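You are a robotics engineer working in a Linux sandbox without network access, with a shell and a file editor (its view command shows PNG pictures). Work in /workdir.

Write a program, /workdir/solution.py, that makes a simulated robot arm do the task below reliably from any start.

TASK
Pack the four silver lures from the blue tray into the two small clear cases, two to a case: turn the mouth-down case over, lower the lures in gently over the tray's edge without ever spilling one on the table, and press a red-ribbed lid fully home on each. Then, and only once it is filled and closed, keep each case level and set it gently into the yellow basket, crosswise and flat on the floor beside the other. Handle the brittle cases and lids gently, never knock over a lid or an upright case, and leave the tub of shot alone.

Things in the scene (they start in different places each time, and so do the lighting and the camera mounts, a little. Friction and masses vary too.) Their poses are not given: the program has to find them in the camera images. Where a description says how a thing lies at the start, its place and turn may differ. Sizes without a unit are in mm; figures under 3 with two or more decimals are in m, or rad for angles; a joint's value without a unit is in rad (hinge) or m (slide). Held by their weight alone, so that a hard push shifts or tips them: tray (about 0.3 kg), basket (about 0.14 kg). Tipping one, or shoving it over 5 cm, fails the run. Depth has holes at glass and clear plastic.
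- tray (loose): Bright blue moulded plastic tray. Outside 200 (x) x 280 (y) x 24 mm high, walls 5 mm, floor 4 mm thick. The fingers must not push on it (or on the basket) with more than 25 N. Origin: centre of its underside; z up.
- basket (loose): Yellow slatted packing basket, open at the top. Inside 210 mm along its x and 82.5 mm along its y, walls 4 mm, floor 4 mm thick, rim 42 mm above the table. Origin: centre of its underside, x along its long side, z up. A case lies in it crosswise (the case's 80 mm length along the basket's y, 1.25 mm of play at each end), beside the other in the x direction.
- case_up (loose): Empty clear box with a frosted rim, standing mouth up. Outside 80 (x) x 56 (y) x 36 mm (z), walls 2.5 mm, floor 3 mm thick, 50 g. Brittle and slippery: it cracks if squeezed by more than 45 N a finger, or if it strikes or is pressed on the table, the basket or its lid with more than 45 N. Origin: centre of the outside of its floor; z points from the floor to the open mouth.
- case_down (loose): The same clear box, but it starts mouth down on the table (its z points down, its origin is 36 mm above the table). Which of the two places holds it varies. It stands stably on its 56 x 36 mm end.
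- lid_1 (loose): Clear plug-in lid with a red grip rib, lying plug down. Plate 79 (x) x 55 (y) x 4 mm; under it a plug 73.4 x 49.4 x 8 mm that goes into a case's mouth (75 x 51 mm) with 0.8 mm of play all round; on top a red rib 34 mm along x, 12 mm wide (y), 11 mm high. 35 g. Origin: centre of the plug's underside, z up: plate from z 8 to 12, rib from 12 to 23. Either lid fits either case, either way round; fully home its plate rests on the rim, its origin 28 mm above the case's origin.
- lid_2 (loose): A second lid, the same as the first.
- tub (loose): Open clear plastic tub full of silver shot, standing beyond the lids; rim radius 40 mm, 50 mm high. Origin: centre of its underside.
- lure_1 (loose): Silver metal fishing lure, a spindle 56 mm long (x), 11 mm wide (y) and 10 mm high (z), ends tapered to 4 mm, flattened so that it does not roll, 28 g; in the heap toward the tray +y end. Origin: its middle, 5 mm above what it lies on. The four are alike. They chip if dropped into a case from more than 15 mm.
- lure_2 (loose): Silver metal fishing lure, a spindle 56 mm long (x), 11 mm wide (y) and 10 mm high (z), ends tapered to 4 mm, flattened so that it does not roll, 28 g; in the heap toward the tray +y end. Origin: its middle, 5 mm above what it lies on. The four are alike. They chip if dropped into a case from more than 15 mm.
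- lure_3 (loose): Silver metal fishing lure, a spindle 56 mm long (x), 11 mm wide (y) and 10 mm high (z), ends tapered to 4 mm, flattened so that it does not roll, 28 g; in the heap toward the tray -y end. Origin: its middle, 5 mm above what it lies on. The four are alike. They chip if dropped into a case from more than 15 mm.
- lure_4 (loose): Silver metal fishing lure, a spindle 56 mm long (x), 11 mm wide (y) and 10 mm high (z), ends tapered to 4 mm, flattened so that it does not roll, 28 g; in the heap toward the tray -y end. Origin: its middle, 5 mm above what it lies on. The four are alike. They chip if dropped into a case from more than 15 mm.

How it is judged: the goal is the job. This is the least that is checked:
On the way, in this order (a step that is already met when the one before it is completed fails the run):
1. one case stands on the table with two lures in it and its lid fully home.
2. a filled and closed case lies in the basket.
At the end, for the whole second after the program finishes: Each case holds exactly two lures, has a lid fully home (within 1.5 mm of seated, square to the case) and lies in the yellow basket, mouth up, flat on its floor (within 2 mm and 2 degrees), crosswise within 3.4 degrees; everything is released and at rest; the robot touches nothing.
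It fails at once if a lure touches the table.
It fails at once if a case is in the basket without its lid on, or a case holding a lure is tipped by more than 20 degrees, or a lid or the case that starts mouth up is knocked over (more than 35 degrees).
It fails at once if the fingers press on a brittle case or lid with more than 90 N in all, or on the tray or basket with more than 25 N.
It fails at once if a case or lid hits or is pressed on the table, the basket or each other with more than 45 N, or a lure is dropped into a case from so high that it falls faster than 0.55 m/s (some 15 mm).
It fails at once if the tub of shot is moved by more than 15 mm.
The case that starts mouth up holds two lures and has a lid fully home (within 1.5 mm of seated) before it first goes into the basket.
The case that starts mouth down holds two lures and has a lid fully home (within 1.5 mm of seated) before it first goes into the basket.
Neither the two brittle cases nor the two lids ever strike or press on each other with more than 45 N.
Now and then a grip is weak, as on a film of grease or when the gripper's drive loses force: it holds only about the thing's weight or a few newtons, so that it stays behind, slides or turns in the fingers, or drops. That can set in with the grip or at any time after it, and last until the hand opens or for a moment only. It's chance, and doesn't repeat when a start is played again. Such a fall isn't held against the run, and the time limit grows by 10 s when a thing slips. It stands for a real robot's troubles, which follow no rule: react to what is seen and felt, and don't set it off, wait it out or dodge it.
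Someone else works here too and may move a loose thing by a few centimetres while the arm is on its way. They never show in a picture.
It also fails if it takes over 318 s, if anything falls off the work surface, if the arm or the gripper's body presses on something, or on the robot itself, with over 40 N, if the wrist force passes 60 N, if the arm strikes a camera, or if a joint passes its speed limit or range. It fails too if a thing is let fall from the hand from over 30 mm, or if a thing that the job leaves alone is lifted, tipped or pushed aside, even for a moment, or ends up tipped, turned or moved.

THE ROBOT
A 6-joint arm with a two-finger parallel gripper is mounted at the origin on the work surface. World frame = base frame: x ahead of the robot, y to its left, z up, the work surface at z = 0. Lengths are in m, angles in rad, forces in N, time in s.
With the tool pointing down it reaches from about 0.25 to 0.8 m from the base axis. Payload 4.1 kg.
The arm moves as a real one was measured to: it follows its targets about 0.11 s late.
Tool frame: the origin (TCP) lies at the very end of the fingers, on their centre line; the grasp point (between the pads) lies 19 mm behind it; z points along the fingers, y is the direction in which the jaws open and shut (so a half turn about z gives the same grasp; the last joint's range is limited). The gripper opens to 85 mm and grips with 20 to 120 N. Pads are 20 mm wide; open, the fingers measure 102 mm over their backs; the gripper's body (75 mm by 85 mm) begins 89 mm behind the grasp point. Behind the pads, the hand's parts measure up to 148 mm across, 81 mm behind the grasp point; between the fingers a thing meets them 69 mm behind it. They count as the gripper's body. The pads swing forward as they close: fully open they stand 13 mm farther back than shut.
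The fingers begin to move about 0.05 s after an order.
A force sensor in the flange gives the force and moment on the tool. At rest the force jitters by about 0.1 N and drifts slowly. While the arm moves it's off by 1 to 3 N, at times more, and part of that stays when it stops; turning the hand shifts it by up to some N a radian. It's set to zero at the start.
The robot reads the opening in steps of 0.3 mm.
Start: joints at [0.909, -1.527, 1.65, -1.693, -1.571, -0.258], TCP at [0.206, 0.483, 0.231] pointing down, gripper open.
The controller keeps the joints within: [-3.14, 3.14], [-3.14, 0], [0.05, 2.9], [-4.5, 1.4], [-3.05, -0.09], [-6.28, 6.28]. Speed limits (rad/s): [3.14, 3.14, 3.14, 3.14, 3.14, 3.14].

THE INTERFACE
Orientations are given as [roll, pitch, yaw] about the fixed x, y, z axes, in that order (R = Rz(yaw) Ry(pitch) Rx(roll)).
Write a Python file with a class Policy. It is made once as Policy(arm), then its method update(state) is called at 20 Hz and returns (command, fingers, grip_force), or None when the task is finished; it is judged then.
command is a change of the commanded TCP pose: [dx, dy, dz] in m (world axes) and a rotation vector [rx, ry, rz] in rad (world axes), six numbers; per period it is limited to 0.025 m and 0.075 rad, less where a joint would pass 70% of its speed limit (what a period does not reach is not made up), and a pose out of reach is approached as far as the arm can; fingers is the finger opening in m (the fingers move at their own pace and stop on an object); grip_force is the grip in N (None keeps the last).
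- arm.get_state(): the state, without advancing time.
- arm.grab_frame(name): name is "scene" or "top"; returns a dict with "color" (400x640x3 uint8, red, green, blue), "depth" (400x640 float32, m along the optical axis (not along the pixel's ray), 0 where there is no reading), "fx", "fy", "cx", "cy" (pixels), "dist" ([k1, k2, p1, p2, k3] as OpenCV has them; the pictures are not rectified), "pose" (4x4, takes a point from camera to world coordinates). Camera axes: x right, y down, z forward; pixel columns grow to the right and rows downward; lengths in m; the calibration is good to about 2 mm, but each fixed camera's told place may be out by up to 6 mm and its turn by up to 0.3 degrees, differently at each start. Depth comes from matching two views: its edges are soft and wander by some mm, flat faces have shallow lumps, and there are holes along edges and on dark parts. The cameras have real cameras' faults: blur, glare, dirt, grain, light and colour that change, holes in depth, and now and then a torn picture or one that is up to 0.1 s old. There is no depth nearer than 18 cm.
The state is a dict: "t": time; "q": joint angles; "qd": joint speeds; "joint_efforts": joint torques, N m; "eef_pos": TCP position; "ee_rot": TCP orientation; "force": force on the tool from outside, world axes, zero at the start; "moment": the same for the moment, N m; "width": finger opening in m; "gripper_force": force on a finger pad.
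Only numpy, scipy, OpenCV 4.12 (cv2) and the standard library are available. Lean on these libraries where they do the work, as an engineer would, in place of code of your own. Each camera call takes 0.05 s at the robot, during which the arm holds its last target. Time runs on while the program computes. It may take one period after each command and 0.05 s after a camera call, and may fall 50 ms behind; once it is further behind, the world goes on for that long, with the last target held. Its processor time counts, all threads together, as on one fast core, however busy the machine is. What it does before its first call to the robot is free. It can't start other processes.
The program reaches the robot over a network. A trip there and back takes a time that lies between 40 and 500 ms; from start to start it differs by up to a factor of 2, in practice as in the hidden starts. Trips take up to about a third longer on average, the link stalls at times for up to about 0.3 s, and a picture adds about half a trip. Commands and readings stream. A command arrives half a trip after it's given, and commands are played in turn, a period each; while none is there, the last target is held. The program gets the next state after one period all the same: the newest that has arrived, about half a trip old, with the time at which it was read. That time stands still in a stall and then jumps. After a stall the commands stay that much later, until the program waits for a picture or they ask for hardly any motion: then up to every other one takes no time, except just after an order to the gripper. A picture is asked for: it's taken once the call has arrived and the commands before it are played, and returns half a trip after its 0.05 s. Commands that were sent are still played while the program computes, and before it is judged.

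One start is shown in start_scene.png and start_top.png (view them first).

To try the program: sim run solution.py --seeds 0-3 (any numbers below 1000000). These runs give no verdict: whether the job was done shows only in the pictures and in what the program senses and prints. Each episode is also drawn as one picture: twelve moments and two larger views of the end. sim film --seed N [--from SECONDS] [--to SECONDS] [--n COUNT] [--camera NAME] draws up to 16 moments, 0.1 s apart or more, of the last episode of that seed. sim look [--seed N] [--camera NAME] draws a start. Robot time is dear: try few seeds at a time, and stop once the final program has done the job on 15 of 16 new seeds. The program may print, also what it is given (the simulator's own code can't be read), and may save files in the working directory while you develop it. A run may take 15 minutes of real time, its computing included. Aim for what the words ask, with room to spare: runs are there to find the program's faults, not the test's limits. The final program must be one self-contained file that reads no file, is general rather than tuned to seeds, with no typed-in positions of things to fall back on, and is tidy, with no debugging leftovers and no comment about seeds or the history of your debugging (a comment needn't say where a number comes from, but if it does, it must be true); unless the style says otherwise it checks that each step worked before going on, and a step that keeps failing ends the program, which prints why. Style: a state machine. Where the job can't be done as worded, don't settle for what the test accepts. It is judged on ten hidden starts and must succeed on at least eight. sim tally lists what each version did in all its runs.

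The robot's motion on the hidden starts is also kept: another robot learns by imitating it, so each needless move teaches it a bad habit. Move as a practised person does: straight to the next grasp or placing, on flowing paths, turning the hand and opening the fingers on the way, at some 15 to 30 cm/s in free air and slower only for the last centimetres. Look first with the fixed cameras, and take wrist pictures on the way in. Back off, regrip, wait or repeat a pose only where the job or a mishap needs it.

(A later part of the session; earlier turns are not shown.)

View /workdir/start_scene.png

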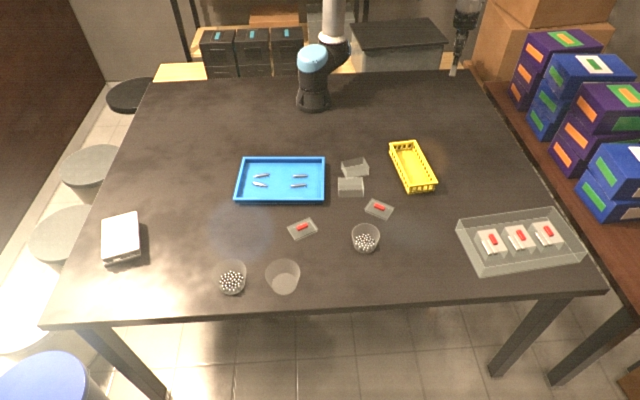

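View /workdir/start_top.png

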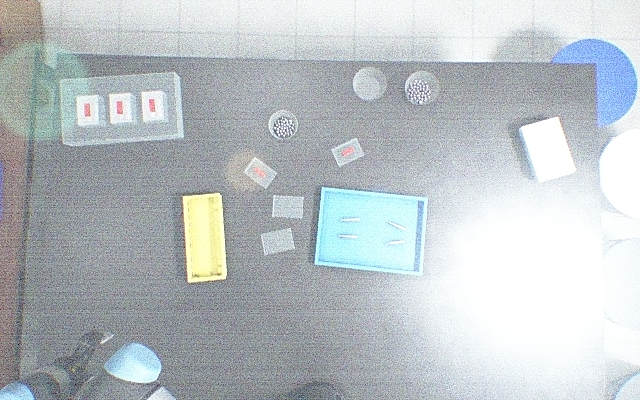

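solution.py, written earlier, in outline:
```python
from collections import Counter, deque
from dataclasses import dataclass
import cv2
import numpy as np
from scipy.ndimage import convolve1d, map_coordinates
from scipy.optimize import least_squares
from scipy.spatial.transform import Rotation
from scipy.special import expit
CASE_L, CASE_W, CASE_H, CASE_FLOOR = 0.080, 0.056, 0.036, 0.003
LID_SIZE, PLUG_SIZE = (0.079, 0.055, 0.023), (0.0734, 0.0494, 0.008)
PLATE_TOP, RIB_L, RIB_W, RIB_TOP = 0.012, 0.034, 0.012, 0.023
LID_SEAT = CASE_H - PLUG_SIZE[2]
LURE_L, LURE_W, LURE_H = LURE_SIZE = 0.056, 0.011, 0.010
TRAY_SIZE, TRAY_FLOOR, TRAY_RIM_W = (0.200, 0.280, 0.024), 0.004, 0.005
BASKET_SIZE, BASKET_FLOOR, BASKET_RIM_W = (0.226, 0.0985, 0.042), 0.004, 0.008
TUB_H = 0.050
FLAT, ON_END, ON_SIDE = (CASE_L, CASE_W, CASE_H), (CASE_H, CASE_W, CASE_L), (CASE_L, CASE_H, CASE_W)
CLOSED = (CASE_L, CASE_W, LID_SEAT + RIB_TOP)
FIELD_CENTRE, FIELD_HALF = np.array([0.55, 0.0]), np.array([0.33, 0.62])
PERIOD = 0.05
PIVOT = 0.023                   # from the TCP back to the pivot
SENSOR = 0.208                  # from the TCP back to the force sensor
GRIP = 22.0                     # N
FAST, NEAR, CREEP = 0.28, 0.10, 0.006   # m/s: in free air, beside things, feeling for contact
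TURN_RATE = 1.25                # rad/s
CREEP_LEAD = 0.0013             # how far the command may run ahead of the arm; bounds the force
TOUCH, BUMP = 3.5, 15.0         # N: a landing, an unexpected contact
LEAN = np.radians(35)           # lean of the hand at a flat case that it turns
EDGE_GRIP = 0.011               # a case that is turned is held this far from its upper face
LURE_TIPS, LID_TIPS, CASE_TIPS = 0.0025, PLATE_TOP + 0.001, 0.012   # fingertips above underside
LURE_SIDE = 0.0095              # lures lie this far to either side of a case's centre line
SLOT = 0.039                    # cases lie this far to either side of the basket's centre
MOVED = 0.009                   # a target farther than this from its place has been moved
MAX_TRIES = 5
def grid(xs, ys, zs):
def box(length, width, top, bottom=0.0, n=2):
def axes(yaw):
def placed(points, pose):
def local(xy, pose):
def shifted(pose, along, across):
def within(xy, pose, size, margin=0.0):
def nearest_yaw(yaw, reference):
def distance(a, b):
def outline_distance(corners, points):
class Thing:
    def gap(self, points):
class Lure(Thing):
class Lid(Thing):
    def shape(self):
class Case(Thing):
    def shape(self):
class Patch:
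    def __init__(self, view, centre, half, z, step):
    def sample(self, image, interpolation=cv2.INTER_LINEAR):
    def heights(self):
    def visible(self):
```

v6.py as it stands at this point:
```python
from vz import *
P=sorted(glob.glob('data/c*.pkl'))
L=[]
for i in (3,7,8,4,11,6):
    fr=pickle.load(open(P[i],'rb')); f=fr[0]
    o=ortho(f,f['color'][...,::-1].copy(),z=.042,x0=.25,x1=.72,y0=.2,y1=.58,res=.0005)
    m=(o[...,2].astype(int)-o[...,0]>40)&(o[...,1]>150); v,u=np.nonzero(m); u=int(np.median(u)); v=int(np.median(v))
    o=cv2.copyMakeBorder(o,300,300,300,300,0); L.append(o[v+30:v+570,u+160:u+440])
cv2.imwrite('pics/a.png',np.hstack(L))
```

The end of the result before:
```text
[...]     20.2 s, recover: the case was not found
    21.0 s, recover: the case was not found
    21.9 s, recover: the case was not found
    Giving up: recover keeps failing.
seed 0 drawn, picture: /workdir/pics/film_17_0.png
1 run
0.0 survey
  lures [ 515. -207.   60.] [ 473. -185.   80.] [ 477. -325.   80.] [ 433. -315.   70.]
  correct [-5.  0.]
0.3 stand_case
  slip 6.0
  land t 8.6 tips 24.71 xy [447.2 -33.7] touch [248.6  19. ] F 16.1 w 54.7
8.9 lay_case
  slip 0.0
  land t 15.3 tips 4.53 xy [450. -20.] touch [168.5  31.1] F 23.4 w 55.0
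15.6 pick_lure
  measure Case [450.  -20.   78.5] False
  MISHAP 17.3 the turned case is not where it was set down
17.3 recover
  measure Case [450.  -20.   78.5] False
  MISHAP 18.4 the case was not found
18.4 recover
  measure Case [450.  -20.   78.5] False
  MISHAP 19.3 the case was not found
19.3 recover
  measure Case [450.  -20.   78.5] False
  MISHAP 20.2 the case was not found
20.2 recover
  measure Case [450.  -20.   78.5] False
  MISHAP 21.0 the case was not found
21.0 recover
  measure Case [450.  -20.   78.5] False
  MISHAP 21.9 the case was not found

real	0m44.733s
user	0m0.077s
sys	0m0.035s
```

```bash
cd /workdir; cat > lib.py <<'E'
import pickle,sys
from solution import *
np.set_printoptions(linewidth=250,precision=2,suppress=True); S=np.array([1e3,1e3,57.3])
def load(seed,what='frames'):
    f=open('runs/s%s/%s.pkl'%(seed,what),'rb'); L=[]
    while True:
        try: L.append(pickle.load(f))
        except Exception: return L
def view(f): return View(f,f['shift'],hand_parts(f['hp'],f['w']))
def crop(f,c,r=None,n=300):
    v=view(f); u,w=v.project(np.array([[c[0],c[1],.03]]))[0].astype(int); r=r or (45 if f['name']=='top' else 35)
    s=(slice(max(w-r,0),w+r),slice(max(u-r,0),u+r))
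    m=np.dstack([v.holes*255,v.holes*255,(1-v.visible)*200]).astype(np.uint8)
    o=np.vstack([cv2.resize(a[s],(n,n),interpolation=0) for a in(v.colour[...,::-1],m)])
    cv2.putText(o,'%.1f %s'%(f['t'],f['tag']),(3,15),0,.5,(0,255,0),1); return o
if __name__=='__main__':
    seed,t0,t1=sys.argv[1],float(sys.argv[2]),float(sys.argv[3]); c=[float(x)/1e3 for x in sys.argv[4:6]]
    L=[crop(f,c or f['hp'],int(sys.argv[6]) if len(sys.argv)>6 else None) for f in load(seed) if t0<=f['t']<=t1][:12]
    if len(L)>6: L+=[L[0]*0]*(12-len(L)); L=[np.vstack([a,b]) for a,b in zip(L[:6],L[6:])]
    cv2.imwrite('pics/a.png',np.hstack(L))
E
python3 lib.py 0 0 18.5 450 -20
```

View /workdir/pics/a.png

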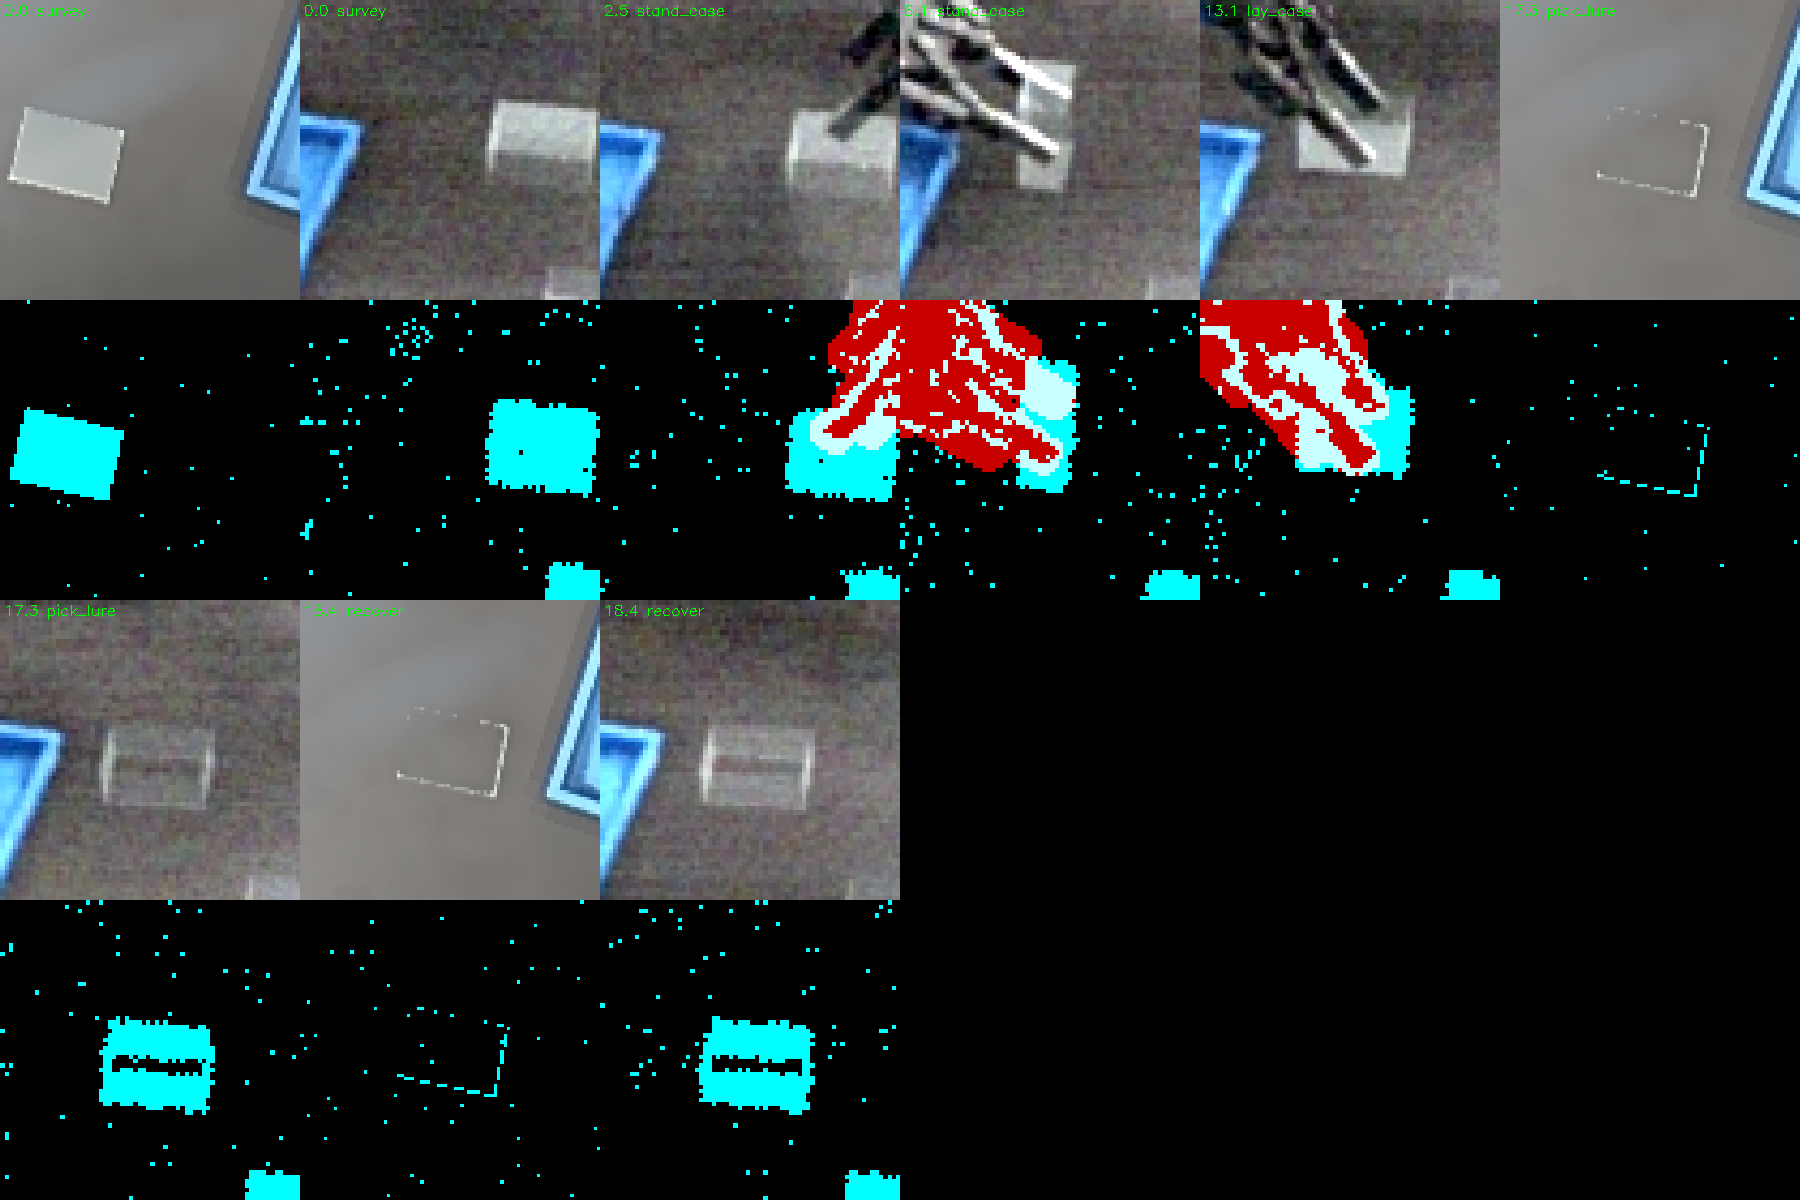

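```bash
cd /workdir; cat > t6.py <<'E'
from lib import *
import glob
from scipy.optimize import minimize
def ring(v,p,px,s,go=0,gi=0):
    c=v.project(placed(box(*FLAT),p)); o=outline_distance(c,px); i=np.maximum(outline_distance(c[::2],px),outline_distance(c[1::2],px))
    return expit(-(o-go)/s)-expit(-(i+gi)/s),o,i
fs=[(f,np.r_[.45,-.02,1.37]) for f in load(0) if f['name']=='top' and f['t']>17][:2]
f=pickle.load(open(glob.glob('data/x1_*')[0],'rb'))[1][-2]; f.update(shift=np.zeros(2),hp=np.r_[.5,-.25,.1,0,0],w=.08); fs.append((f,np.r_[.47963,.041117,1.732]))
for f,g in fs:
    v=view(f); p=g.copy()
    for s in(1.5,.8,.4,.2):
        px,_=v.pixels_near(v.project(placed(box(*FLAT),p)),4); h=v.holes[px[:,1],px[:,0]]
        p=fit_pose(lambda q:ring(v,q,px,s)[0]-h,p)
    r=least_squares(lambda q:ring(v,p+q[:3]/S,px,.1,q[3],q[4])[0]-h,np.zeros(5))
    P,o,i=ring(v,p+r.x[:3]/S,px,.01,*r.x[3:]); print((p-g)*S,r.x,'holes',h.sum(),'pred',P.sum(),'both',(P*h).sum())
L=load(0,'states')
for tag,st,p,w in L:
    if 3.3<st['t']<4.6 or 8.3<st['t']<11.8 or 14.8<st['t']<15.7: print(tag,'%.2f'%st['t'],p[2]*1e3//.1/10,st['force'],st['moment'],'%.1f %.1f'%(st['width']*1e3,st['gripper_force']))
E
python3 t6.py
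```

```text
[ 0.15  1.19 -0.62] [ 0.06  0.08  0.08  0.05 -0.01] holes 48.0 pred 48.4885293363149 both 42.249573089962695
[ 0.16  1.22 -0.61] [ 0.05  0.06  0.06  0.05 -0.01] holes 47.0 pred 48.550094219976124 both 42.31063391960787
[ 5.61 -0.7  -0.43] [-0.02  0.2   0.14 -0.02 -0.02] holes 31.0 pred 26.890289299153665 both 19.659880253824085
stand_case 3.33 31.8 [-1.65 -1.06 -3.94] [ 0.99 -0.22 -0.01] 85.1 0.0
stand_case 3.38 28.4 [-1.49 -1.03 -3.47] [ 0.95 -0.21  0.  ] 85.1 0.0
stand_case 3.43 26.3 [-2.22 -1.1  -3.66] [ 0.96 -0.22 -0.01] 85.1 0.0
stand_case 3.49 25.3 [-2.39 -0.4  -3.85] [ 0.98 -0.19 -0.02] 85.1 0.0
stand_case 3.54 25.0 [-1.7  -1.02 -4.62] [ 1.   -0.22 -0.  ] 85.1 0.0
stand_case 3.58 24.9 [-1.67 -1.19 -4.02] [ 1.   -0.23 -0.02] 85.1 0.0
stand_case 3.64 24.9 [-1.72 -1.71 -4.97] [ 0.99 -0.22 -0.01] 85.1 0.0
stand_case 3.68 24.9 [-1.79 -0.81 -3.95] [ 1.   -0.23 -0.01] 85.1 0.0
stand_case 3.74 24.9 [-2.06 -1.05 -4.09] [ 0.98 -0.2  -0.03] 85.1 0.0
stand_case 3.79 24.9 [-1.71 -1.15 -3.81] [ 0.97 -0.24  0.  ] 85.1 0.0
stand_case 3.83 24.9 [-1.88 -1.4  -3.67] [ 0.94 -0.23 -0.01] 85.1 0.0
stand_case 3.88 24.9 [-1.76 -1.52 -3.9 ] [ 0.97 -0.22  0.01] 80.2 0.0
stand_case 3.93 24.9 [-1.93 -1.37 -4.28] [ 0.97 -0.22 -0.01] 72.7 0.0
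stand_case 3.98 24.9 [-1.76 -1.39 -3.79] [ 0.95 -0.22 -0.01] 65.3 0.0
stand_case 4.03 24.9 [-1.06 -2.15 -2.72] [ 0.76 -0.32  0.1 ] 57.8 0.0
stand_case 4.09 24.9 [-2.07 -1.16 -1.33] [ 0.54 -0.07  0.01] 55.0 23.7
stand_case 4.14 25.2 [-1.93 -1.14 -0.75] [ 0.51 -0.07  0.01] 55.0 23.8
stand_case 4.19 26.4 [-1.93 -1.03 -0.67] [ 0.51 -0.07  0.03] 55.0 23.8
stand_case 4.24 29.2 [-1.66 -1.14 -0.92] [ 0.56 -0.15  0.04] 55.0 23.7
stand_case 4.29 33.9 [-2.01 -0.78 -4.57] [ 1.07 -0.22 -0.02] 55.0 23.5
stand_case 4.34 40.2 [-2.37 -1.07 -5.45] [ 1.09 -0.23 -0.03] 55.0 23.5
stand_case 4.38 47.1 [-2.56 -1.28 -5.66] [ 1.1  -0.24 -0.01] 55.0 23.5
stand_case 4.44 53.3 [-1.34 -1.61 -5.54] [ 1.1  -0.27 -0.  ] 55.0 23.5
stand_case 4.48 57.8 [-2.08 -0.31 -5.06] [ 1.13 -0.23 -0.02] 55.0 23.5
stand_case 4.54 60.5 [-1.54  0.07 -5.29] [ 1.14 -0.24 -0.03] 55.0 23.5
stand_case 4.59 61.7 [-1.64 -0.28 -5.06] [ 1.11 -0.22 -0.03] 55.0 23.5
stand_case 8.31 47.0 [-2.39 -1.85  5.8 ] [-1.29  0.37  0.07] 54.7 32.8
stand_case 8.37 46.7 [-2.09 -2.29  5.45] [-1.3   0.36  0.07] 54.7 32.8
stand_case 8.41 47.7 [-2.71 -2.36  8.5 ] [-0.64  0.34  0.11] 54.7 33.0
stand_case 8.46 47.7 [-2.7  -2.48 12.89] [0.4  0.26 0.2 ] 54.7 33.3
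stand_case 8.52 47.7 [-2.92 -2.71 16.14] [1.32 0.17 0.21] 54.7 33.5
stand_case 8.56 47.7 [-1.57 -0.6  11.44] [0.38 0.1  0.02] 54.7 33.1
stand_case 8.61 47.7 [-1.99 -1.66  8.47] [-0.41  0.22  0.05] 54.7 32.9
stand_case 8.66 47.7 [-2.13 -1.77  7.09] [-0.74  0.29  0.04] 54.7 32.9
stand_case 8.71 47.7 [-1.91 -1.89  6.88] [-0.86  0.29  0.05] 54.7 32.9
stand_case 8.76 47.7 [-2.   -1.73  5.75] [-1.2   0.36  0.07] 59.4 0.0
stand_case 8.82 47.7 [-2.41 -1.77  5.47] [-1.22  0.33  0.06] 68.1 0.0
stand_case 8.87 47.7 [-2.21 -1.87  5.65] [-1.2   0.34  0.08] 75.6 0.0
lay_case 8.92 47.7 [-2.21 -1.84  5.6 ] [-1.21  0.34  0.07] 77.9 0.0
lay_case 8.96 47.8 [-1.87 -1.77  5.71] [-1.2   0.35  0.08] 77.9 0.0
lay_case 9.01 48.1 [-2.2  -1.78  5.57] [-1.21  0.36  0.07] 77.9 0.0
lay_case 9.06 48.5 [-2.52 -1.94  5.28] [-1.24  0.36  0.08] 77.9 0.0
lay_case 9.11 49.1 [-2.52 -2.52  4.83] [-1.29  0.34  0.08] 77.9 0.0
lay_case 9.17 49.7 [-2.02 -2.25  4.71] [-1.32  0.36  0.06] 77.9 0.0
lay_case 9.21 50.4 [-2.61 -2.95  4.38] [-1.31  0.35  0.07] 77.9 0.0
lay_case 9.27 51.0 [-1.8  -1.85  5.22] [-1.24  0.36  0.06] 77.9 0.0
lay_case 9.31 51.7 [-2.24 -2.61  4.1 ] [-1.21  0.33  0.05] 77.9 0.0
lay_case 9.36 52.4 [-1.21 -0.67  4.  ] [-1.1   0.29  0.03] 77.9 0.0
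lay_case 9.41 53.0 [-2.75 -1.52  4.83] [-1.04  0.31  0.07] 77.9 0.0
lay_case 9.45 53.7 [-1.63 -1.06  4.34] [-0.98  0.27  0.04] 77.9 0.0
lay_case 9.45 54.4 [-1.63 -1.06  4.34] [-0.98  0.27  0.04] 77.9 0.0
lay_case 9.57 55.0 [-1.51  1.2   4.3 ] [-0.55  0.2   0.04] 77.9 0.0
lay_case 9.61 55.7 [-1.22 -1.16  3.31] [-0.75  0.23  0.04] 77.9 0.0
lay_case 9.66 56.3 [-1.71 -1.92  2.54] [-0.76  0.24  0.05] 77.9 0.0
lay_case 9.72 56.8 [-2.02 -0.56  1.34] [-0.64  0.19  0.02] 77.9 0.0
lay_case 9.76 56.9 [-1.47 -0.39  1.87] [-0.53  0.19  0.02] 77.9 0.0
lay_case 9.81 56.6 [-1.28 -0.46  1.98] [-0.42  0.14  0.01] 77.9 0.0
lay_case 9.87 55.9 [-2.11 -0.01  0.37] [-0.33  0.13  0.02] 77.9 0.0
lay_case 9.91 54.8 [-1.68  0.41  1.16] [-0.22  0.1   0.  ] 77.9 0.0
lay_case 9.96 53.7 [-2.22 -0.7   0.11] [-0.16  0.08  0.02] 77.9 0.0
lay_case 10.01 52.5 [-2.49  0.69 -0.89] [-0.03  0.06  0.01] 77.9 0.0
lay_case 10.06 51.3 [-0.63  1.1   0.15] [ 0.08  0.03 -0.01] 77.9 0.0
lay_case 10.11 50.2 [-1.93  0.27 -0.02] [0.18 0.04 0.01] 77.9 0.0
lay_case 10.17 49.0 [-1.74  0.61 -1.77] [ 0.29 -0.05  0.  ] 77.9 0.0
lay_case 10.22 47.8 [-2.04 -0.36 -1.59] [ 0.37 -0.03  0.01] 77.9 0.0
lay_case 10.26 46.7 [-2.56 -0.46 -1.79] [ 0.44 -0.05 -0.01] 77.9 0.0
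lay_case 10.31 45.5 [-1.88 -0.87 -1.52] [ 0.55 -0.07 -0.02] 77.9 0.0
lay_case 10.36 44.3 [-1.7  -1.32 -1.65] [ 0.66 -0.1  -0.  ] 77.9 0.0
lay_case 10.41 43.1 [-2.2  -0.25 -2.26] [ 0.77 -0.14 -0.03] 77.9 0.0
lay_case 10.46 42.1 [-1.36 -0.36 -3.57] [ 0.88 -0.18 -0.02] 77.9 0.0
lay_case 10.52 41.1 [-1.97 -1.24 -3.55] [ 0.97 -0.18 -0.02] 77.9 0.0
lay_case 10.56 40.5 [-1.52 -1.11 -3.17] [ 1.07 -0.19 -0.01] 77.9 0.0
lay_case 10.62 40.1 [-2.04 -1.8  -3.7 ] [ 1.16 -0.23 -0.03] 77.9 0.0
lay_case 10.66 40.0 [-0.92 -2.52 -4.16] [ 1.25 -0.28 -0.01] 77.9 0.0
lay_case 10.71 40.0 [-2.28 -2.19 -4.04] [ 1.35 -0.26 -0.02] 77.9 0.0
lay_case 10.76 40.0 [-3.06 -2.28 -4.72] [ 1.44 -0.29 -0.02] 77.9 0.0
lay_case 10.81 40.0 [-2.32 -2.38 -5.14] [ 1.48 -0.31 -0.01] 77.9 0.0
lay_case 10.86 40.0 [-2.42 -2.04 -5.15] [ 1.5  -0.3  -0.03] 77.9 0.0
lay_case 10.91 40.0 [-1.71 -2.36 -5.35] [ 1.46 -0.3  -0.01] 77.9 0.0
lay_case 10.97 40.0 [-2.12 -2.47 -5.5 ] [ 1.43 -0.29 -0.02] 77.9 0.0
lay_case 11.01 40.0 [-2.01 -2.71 -5.71] [ 1.44 -0.31  0.01] 77.4 0.0
lay_case 11.06 40.0 [-1.99 -3.28 -5.59] [ 1.42 -0.31 -0.01] 70.9 0.0
lay_case 11.12 40.0 [-2.63 -3.23 -5.78] [ 1.41 -0.32 -0.01] 62.2 0.0
lay_case 11.16 40.0 [-4.06 -0.68 -3.43] [ 0.92  0.04 -0.41] 55.8 3.3
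lay_case 11.21 40.0 [-2.28 -3.31 -3.6 ] [ 0.97 -0.26  0.04] 55.0 25.7
lay_case 11.26 40.2 [-2.36 -3.55 -3.32] [ 0.92 -0.25  0.05] 55.0 25.7
lay_case 11.32 41.4 [-2.45 -3.4  -3.59] [ 0.93 -0.26  0.05] 55.0 25.7
lay_case 11.36 44.2 [-2.43 -3.16 -3.45] [ 0.95 -0.27  0.07] 55.0 25.7
lay_case 11.41 48.6 [-2.16 -3.52 -4.  ] [ 1.04 -0.28  0.05] 55.0 25.7
lay_case 11.46 53.6 [-2.09 -3.33 -6.32] [ 1.55 -0.33 -0.01] 55.0 25.5
lay_case 11.51 57.8 [-2.42 -2.89 -6.95] [ 1.6  -0.33 -0.02] 55.0 25.5
lay_case 11.56 60.5 [-2.53 -2.71 -6.43] [ 1.65 -0.35 -0.01] 55.0 25.5
lay_case 11.61 61.7 [-2.93 -2.67 -6.47] [ 1.64 -0.33 -0.04] 55.0 25.5
lay_case 11.66 61.9 [-2.01 -2.65 -6.35] [ 1.63 -0.35 -0.01] 55.0 25.5
lay_case 11.71 61.9 [-1.57 -2.28 -6.34] [ 1.6  -0.35 -0.01] 55.0 25.5
lay_case 11.76 61.9 [-2.52 -2.42 -5.13] [ 1.51 -0.3  -0.02] 55.0 25.5
lay_case 14.82 27.8 [-1.82 -0.59  3.19] [-0.96  0.28  0.04] 55.0 25.5
lay_case 14.88 27.5 [-1.56 -0.79  3.26] [-0.95  0.28  0.05] 55.0 25.5
lay_case 14.93 27.2 [-1.36 -0.8   3.  ] [-0.95  0.28  0.04] 55.0 25.5
lay_case 14.97 26.9 [-1.79 -0.58  3.47] [-0.95  0.29  0.04] 55.0 25.5
lay_case 15.02 26.6 [-1.97 -0.52  3.2 ] [-0.95  0.29  0.03] 55.0 25.5
lay_case 15.07 26.3 [-2.05 -0.58  3.59] [-0.93  0.3   0.05] 55.0 25.5
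lay_case 15.12 27.4 [-3.72 -0.78 12.57] [0.52 0.55 0.27] 55.0 26.3
lay_case 15.18 27.4 [-4.82 -1.1  19.17] [1.57 0.81 0.46] 55.0 26.9
lay_case 15.22 27.4 [-5.35 -1.24 23.37] [2.28 0.97 0.59] 55.0 27.3
lay_case 15.28 27.4 [-1.91  0.45 11.82] [0.78 0.21 0.04] 55.0 26.1
lay_case 15.32 27.4 [-1.44 -0.73  7.78] [-0.12  0.13 -0.03] 55.0 25.8
lay_case 15.38 27.4 [-1.61 -0.9   6.1 ] [-0.42  0.17 -0.01] 55.0 25.7
lay_case 15.43 27.4 [-1.5  -1.06  5.99] [-0.5   0.17 -0.03] 55.0 25.7
lay_case 15.47 27.4 [-2.42 -0.95  3.65] [-0.88  0.29  0.07] 60.9 0.0
lay_case 15.53 27.4 [-2.57 -1.01  3.73] [-0.88  0.3   0.07] 68.4 0.0
lay_case 15.57 27.4 [-2.33 -0.93  3.91] [-0.89  0.29  0.08] 74.5 0.0
pick_lure 15.62 27.8 [-2.21 -1.06  3.93] [-0.88  0.29  0.07] 77.9 0.0
pick_lure 15.68 29.4 [-2.06 -1.    3.9 ] [-0.9   0.28  0.06] 77.9 0.0
```

```bash
cd /workdir; cat > tr.py <<'E'
from lib import *
L=load(sys.argv[1],'states'); k=int(sys.argv[4]) if len(sys.argv)>4 else 1
for tag,st,p,w in L[::k]:
    if float(sys.argv[2])<st['t']<float(sys.argv[3]): print(tag,'%.2f'%st['t'],p*[1e3,1e3,1e3,57.3,57.3],'z %.2f'%(st['eef_pos'][2]*1e3),st['force'],st['moment'],'%.1f %.1f %.1f'%(w*1e3,st['width']*1e3,st['gripper_force']))
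E
python3 tr.py 0 4.6 8.4 2; python3 - <<'E'
from lib import *
F=load(0); L=[]
for f in F[2:5]:
    v=view(f); p=f['hp']; u,w=v.project(p[None,:3])[0].astype(int); o=np.array([u-30,w-30])
    for im in (v.colour[...,::-1],np.dstack([v.holes*200]*3).astype(np.uint8)):
        im=cv2.resize(im[w-30:w+30,u-30:u+30],None,fx=8,fy=8,interpolation=0)
        sh={2:None,3:box(.036,.056,.04,-.04)+[.007,0,0],4:box(.08,.056,.011,-.025)}[[id(x) for x in F].index(id(f))]
        if sh is not None:
            c=v.project(placed(sh,np.r_[p[:2],p[3]])+[0,0,p[2]]); cv2.polylines(im,[cv2.convexHull(np.int32((c-o+.5)*8))],1,(0,0,255),1)
        L.append(im)
cv2.imwrite('pics/a.png',np.vstack([np.hstack(L[::2]),np.hstack(L[1::2])]))
E
```

View /workdir/pics/a.png

```text
stand_case 4.63 [445.78  39.48  62.    76.86  24.02] z 31.88 [-1.56  0.48 -4.64] [ 1.13 -0.23 -0.04] 0.0 55.0 23.5
stand_case 4.73 [445.91  32.85  62.    77.01  16.86] z 38.68 [-1.18  0.18 -3.73] [ 1.03 -0.23 -0.01] 0.0 55.0 23.5
stand_case 4.83 [446.04  26.22  62.    77.17   9.7 ] z 39.99 [-1.4   0.34 -3.42] [ 0.81 -0.17 -0.01] 0.0 55.0 23.5
stand_case 4.93 [446.17  19.58  62.    77.32   2.54] z 39.36 [-1.23  1.29 -2.55] [ 0.57 -0.11  0.  ] 0.0 55.0 23.5
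stand_case 5.03 [446.3   12.95  62.    77.47  -4.62] z 38.68 [-0.73  0.3  -1.36] [ 0.35 -0.04 -0.  ] 0.0 55.0 23.5
stand_case 5.14 [446.43   6.32  62.    77.62 -11.78] z 38.27 [-2.45 -0.15 -2.49] [ 0.09  0.   -0.  ] 0.0 55.0 23.5
stand_case 5.23 [446.56  -0.32  62.    77.78 -18.94] z 38.25 [-1.03  0.4  -0.33] [-0.1   0.05 -0.01] 0.0 55.0 23.5
stand_case 5.33 [446.69  -6.95  62.    77.93 -26.1 ] z 38.58 [-2.04  0.88  0.5 ] [-0.28  0.14  0.02] 0.0 55.0 23.5
stand_case 5.44 [446.82 -13.58  62.    78.08 -33.26] z 39.34 [-1.86  0.13  2.13] [-0.53  0.16  0.02] 0.0 55.0 23.5
stand_case 5.53 [446.95 -20.22  62.    78.24 -40.43] z 40.34 [-1.53  0.04  2.15] [-0.7   0.23  0.03] 0.0 55.0 23.5
stand_case 5.63 [447.08 -26.74  62.15  78.39 -47.46] z 41.78 [-2.51  0.49  3.09] [-0.85  0.27  0.03] 0.0 55.0 23.5
stand_case 5.74 [447.18 -31.67  63.5   78.5  -52.79] z 43.71 [-1.66 -0.45  4.33] [-1.05  0.31  0.05] 0.0 55.0 23.5
stand_case 5.83 [447.22 -33.56  65.35  78.54 -54.83] z 45.77 [-1.45 -1.47  3.28] [-1.24  0.34  0.04] 0.0 55.8 4.2
stand_case 5.93 [447.22 -33.72  66.    78.55 -55.  ] z 48.61 [-1.52 -1.83  3.58] [-1.45  0.37  0.05] 0.0 54.7 32.8
stand_case 6.03 [447.22 -33.72  66.    78.55 -55.  ] z 51.11 [-2.01 -1.53  3.88] [-1.39  0.37  0.05] 0.0 54.7 32.8
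stand_case 6.26 [447.22 -33.72  65.05  78.55 -55.  ] z 52.72 [-1.78 -1.47  3.89] [-1.36  0.35  0.06] 0.0 54.7 32.8
stand_case 6.36 [447.22 -33.72  61.38  78.55 -55.  ] z 52.68 [-1.64 -1.43  4.07] [-1.32  0.36  0.05] 0.0 54.7 32.8
stand_case 6.46 [447.22 -33.72  57.83  78.55 -55.  ] z 51.46 [-2.11 -1.55  4.85] [-1.29  0.36  0.06] 0.0 54.7 32.8
stand_case 6.56 [447.22 -33.72  57.    78.55 -55.  ] z 48.23 [-2.77 -2.19  4.53] [-1.33  0.38  0.07] 0.0 54.7 32.8
stand_case 6.67 [447.22 -33.72  56.96  78.55 -55.  ] z 45.07 [-1.88 -1.33  4.75] [-1.34  0.37  0.07] 0.0 54.7 32.8
stand_case 6.77 [447.22 -33.72  56.36  78.55 -55.  ] z 44.02 [-2.26 -1.46  4.62] [-1.33  0.37  0.08] 0.0 54.7 32.8
stand_case 6.86 [447.22 -33.72  55.76  78.55 -55.  ] z 43.71 [-2.66 -1.16  4.73] [-1.31  0.36  0.08] 0.0 54.7 32.8
stand_case 6.97 [447.22 -33.72  55.16  78.55 -55.  ] z 43.17 [-2.77 -1.46  5.05] [-1.31  0.37  0.07] 0.0 54.7 32.8
stand_case 7.07 [447.22 -33.72  54.56  78.55 -55.  ] z 42.58 [-2.63 -1.5   4.89] [-1.31  0.38  0.1 ] 0.0 54.7 32.8
stand_case 7.16 [447.22 -33.72  53.96  78.55 -55.  ] z 42.04 [-2.35 -1.19  5.53] [-1.31  0.38  0.08] 0.0 54.7 32.8
stand_case 7.26 [447.22 -33.72  53.36  78.55 -55.  ] z 41.44 [-2.1  -1.27  4.75] [-1.32  0.36  0.06] 0.0 54.7 32.8
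stand_case 7.37 [447.22 -33.72  52.76  78.55 -55.  ] z 40.79 [-2.04 -1.58  4.8 ] [-1.32  0.36  0.05] 0.0 54.7 32.8
stand_case 7.46 [447.22 -33.72  52.16  78.55 -55.  ] z 40.24 [-1.88 -2.03  4.77] [-1.35  0.36  0.07] 0.0 54.7 32.8
stand_case 7.57 [447.22 -33.72  51.56  78.55 -55.  ] z 39.59 [-1.39 -1.56  5.05] [-1.31  0.35  0.05] 0.0 54.7 32.8
stand_case 7.66 [447.22 -33.72  50.96  78.55 -55.  ] z 39.04 [-1.24 -1.26  4.78] [-1.31  0.34  0.04] 0.0 54.7 32.8
stand_case 7.76 [447.22 -33.72  50.36  78.55 -55.  ] z 38.44 [-1.23 -1.07  4.69] [-1.31  0.35  0.03] 0.0 54.7 32.8
stand_case 7.86 [447.22 -33.72  49.76  78.55 -55.  ] z 37.84 [-1.22 -1.56  5.18] [-1.31  0.34  0.04] 0.0 54.7 32.8
stand_case 7.97 [447.22 -33.72  49.16  78.55 -55.  ] z 37.19 [-1.69 -1.75  4.95] [-1.31  0.35  0.04] 0.0 54.7 32.8
stand_case 8.06 [447.22 -33.72  48.56  78.55 -55.  ] z 36.64 [-1.26 -1.43  4.98] [-1.32  0.37  0.06] 0.0 54.7 32.8
stand_case 8.16 [447.22 -33.72  47.96  78.55 -55.  ] z 36.04 [-1.52 -1.53  5.12] [-1.32  0.37  0.05] 0.0 54.7 32.8
stand_case 8.26 [447.22 -33.72  47.36  78.55 -55.  ] z 35.44 [-1.63 -1.8   5.49] [-1.32  0.37  0.08] 0.0 54.7 32.8
stand_case 8.37 [447.22 -33.72  46.76  78.55 -55.  ] z 34.79 [-2.09 -2.29  5.45] [-1.3   0.36  0.07] 0.0 54.7 32.8
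```

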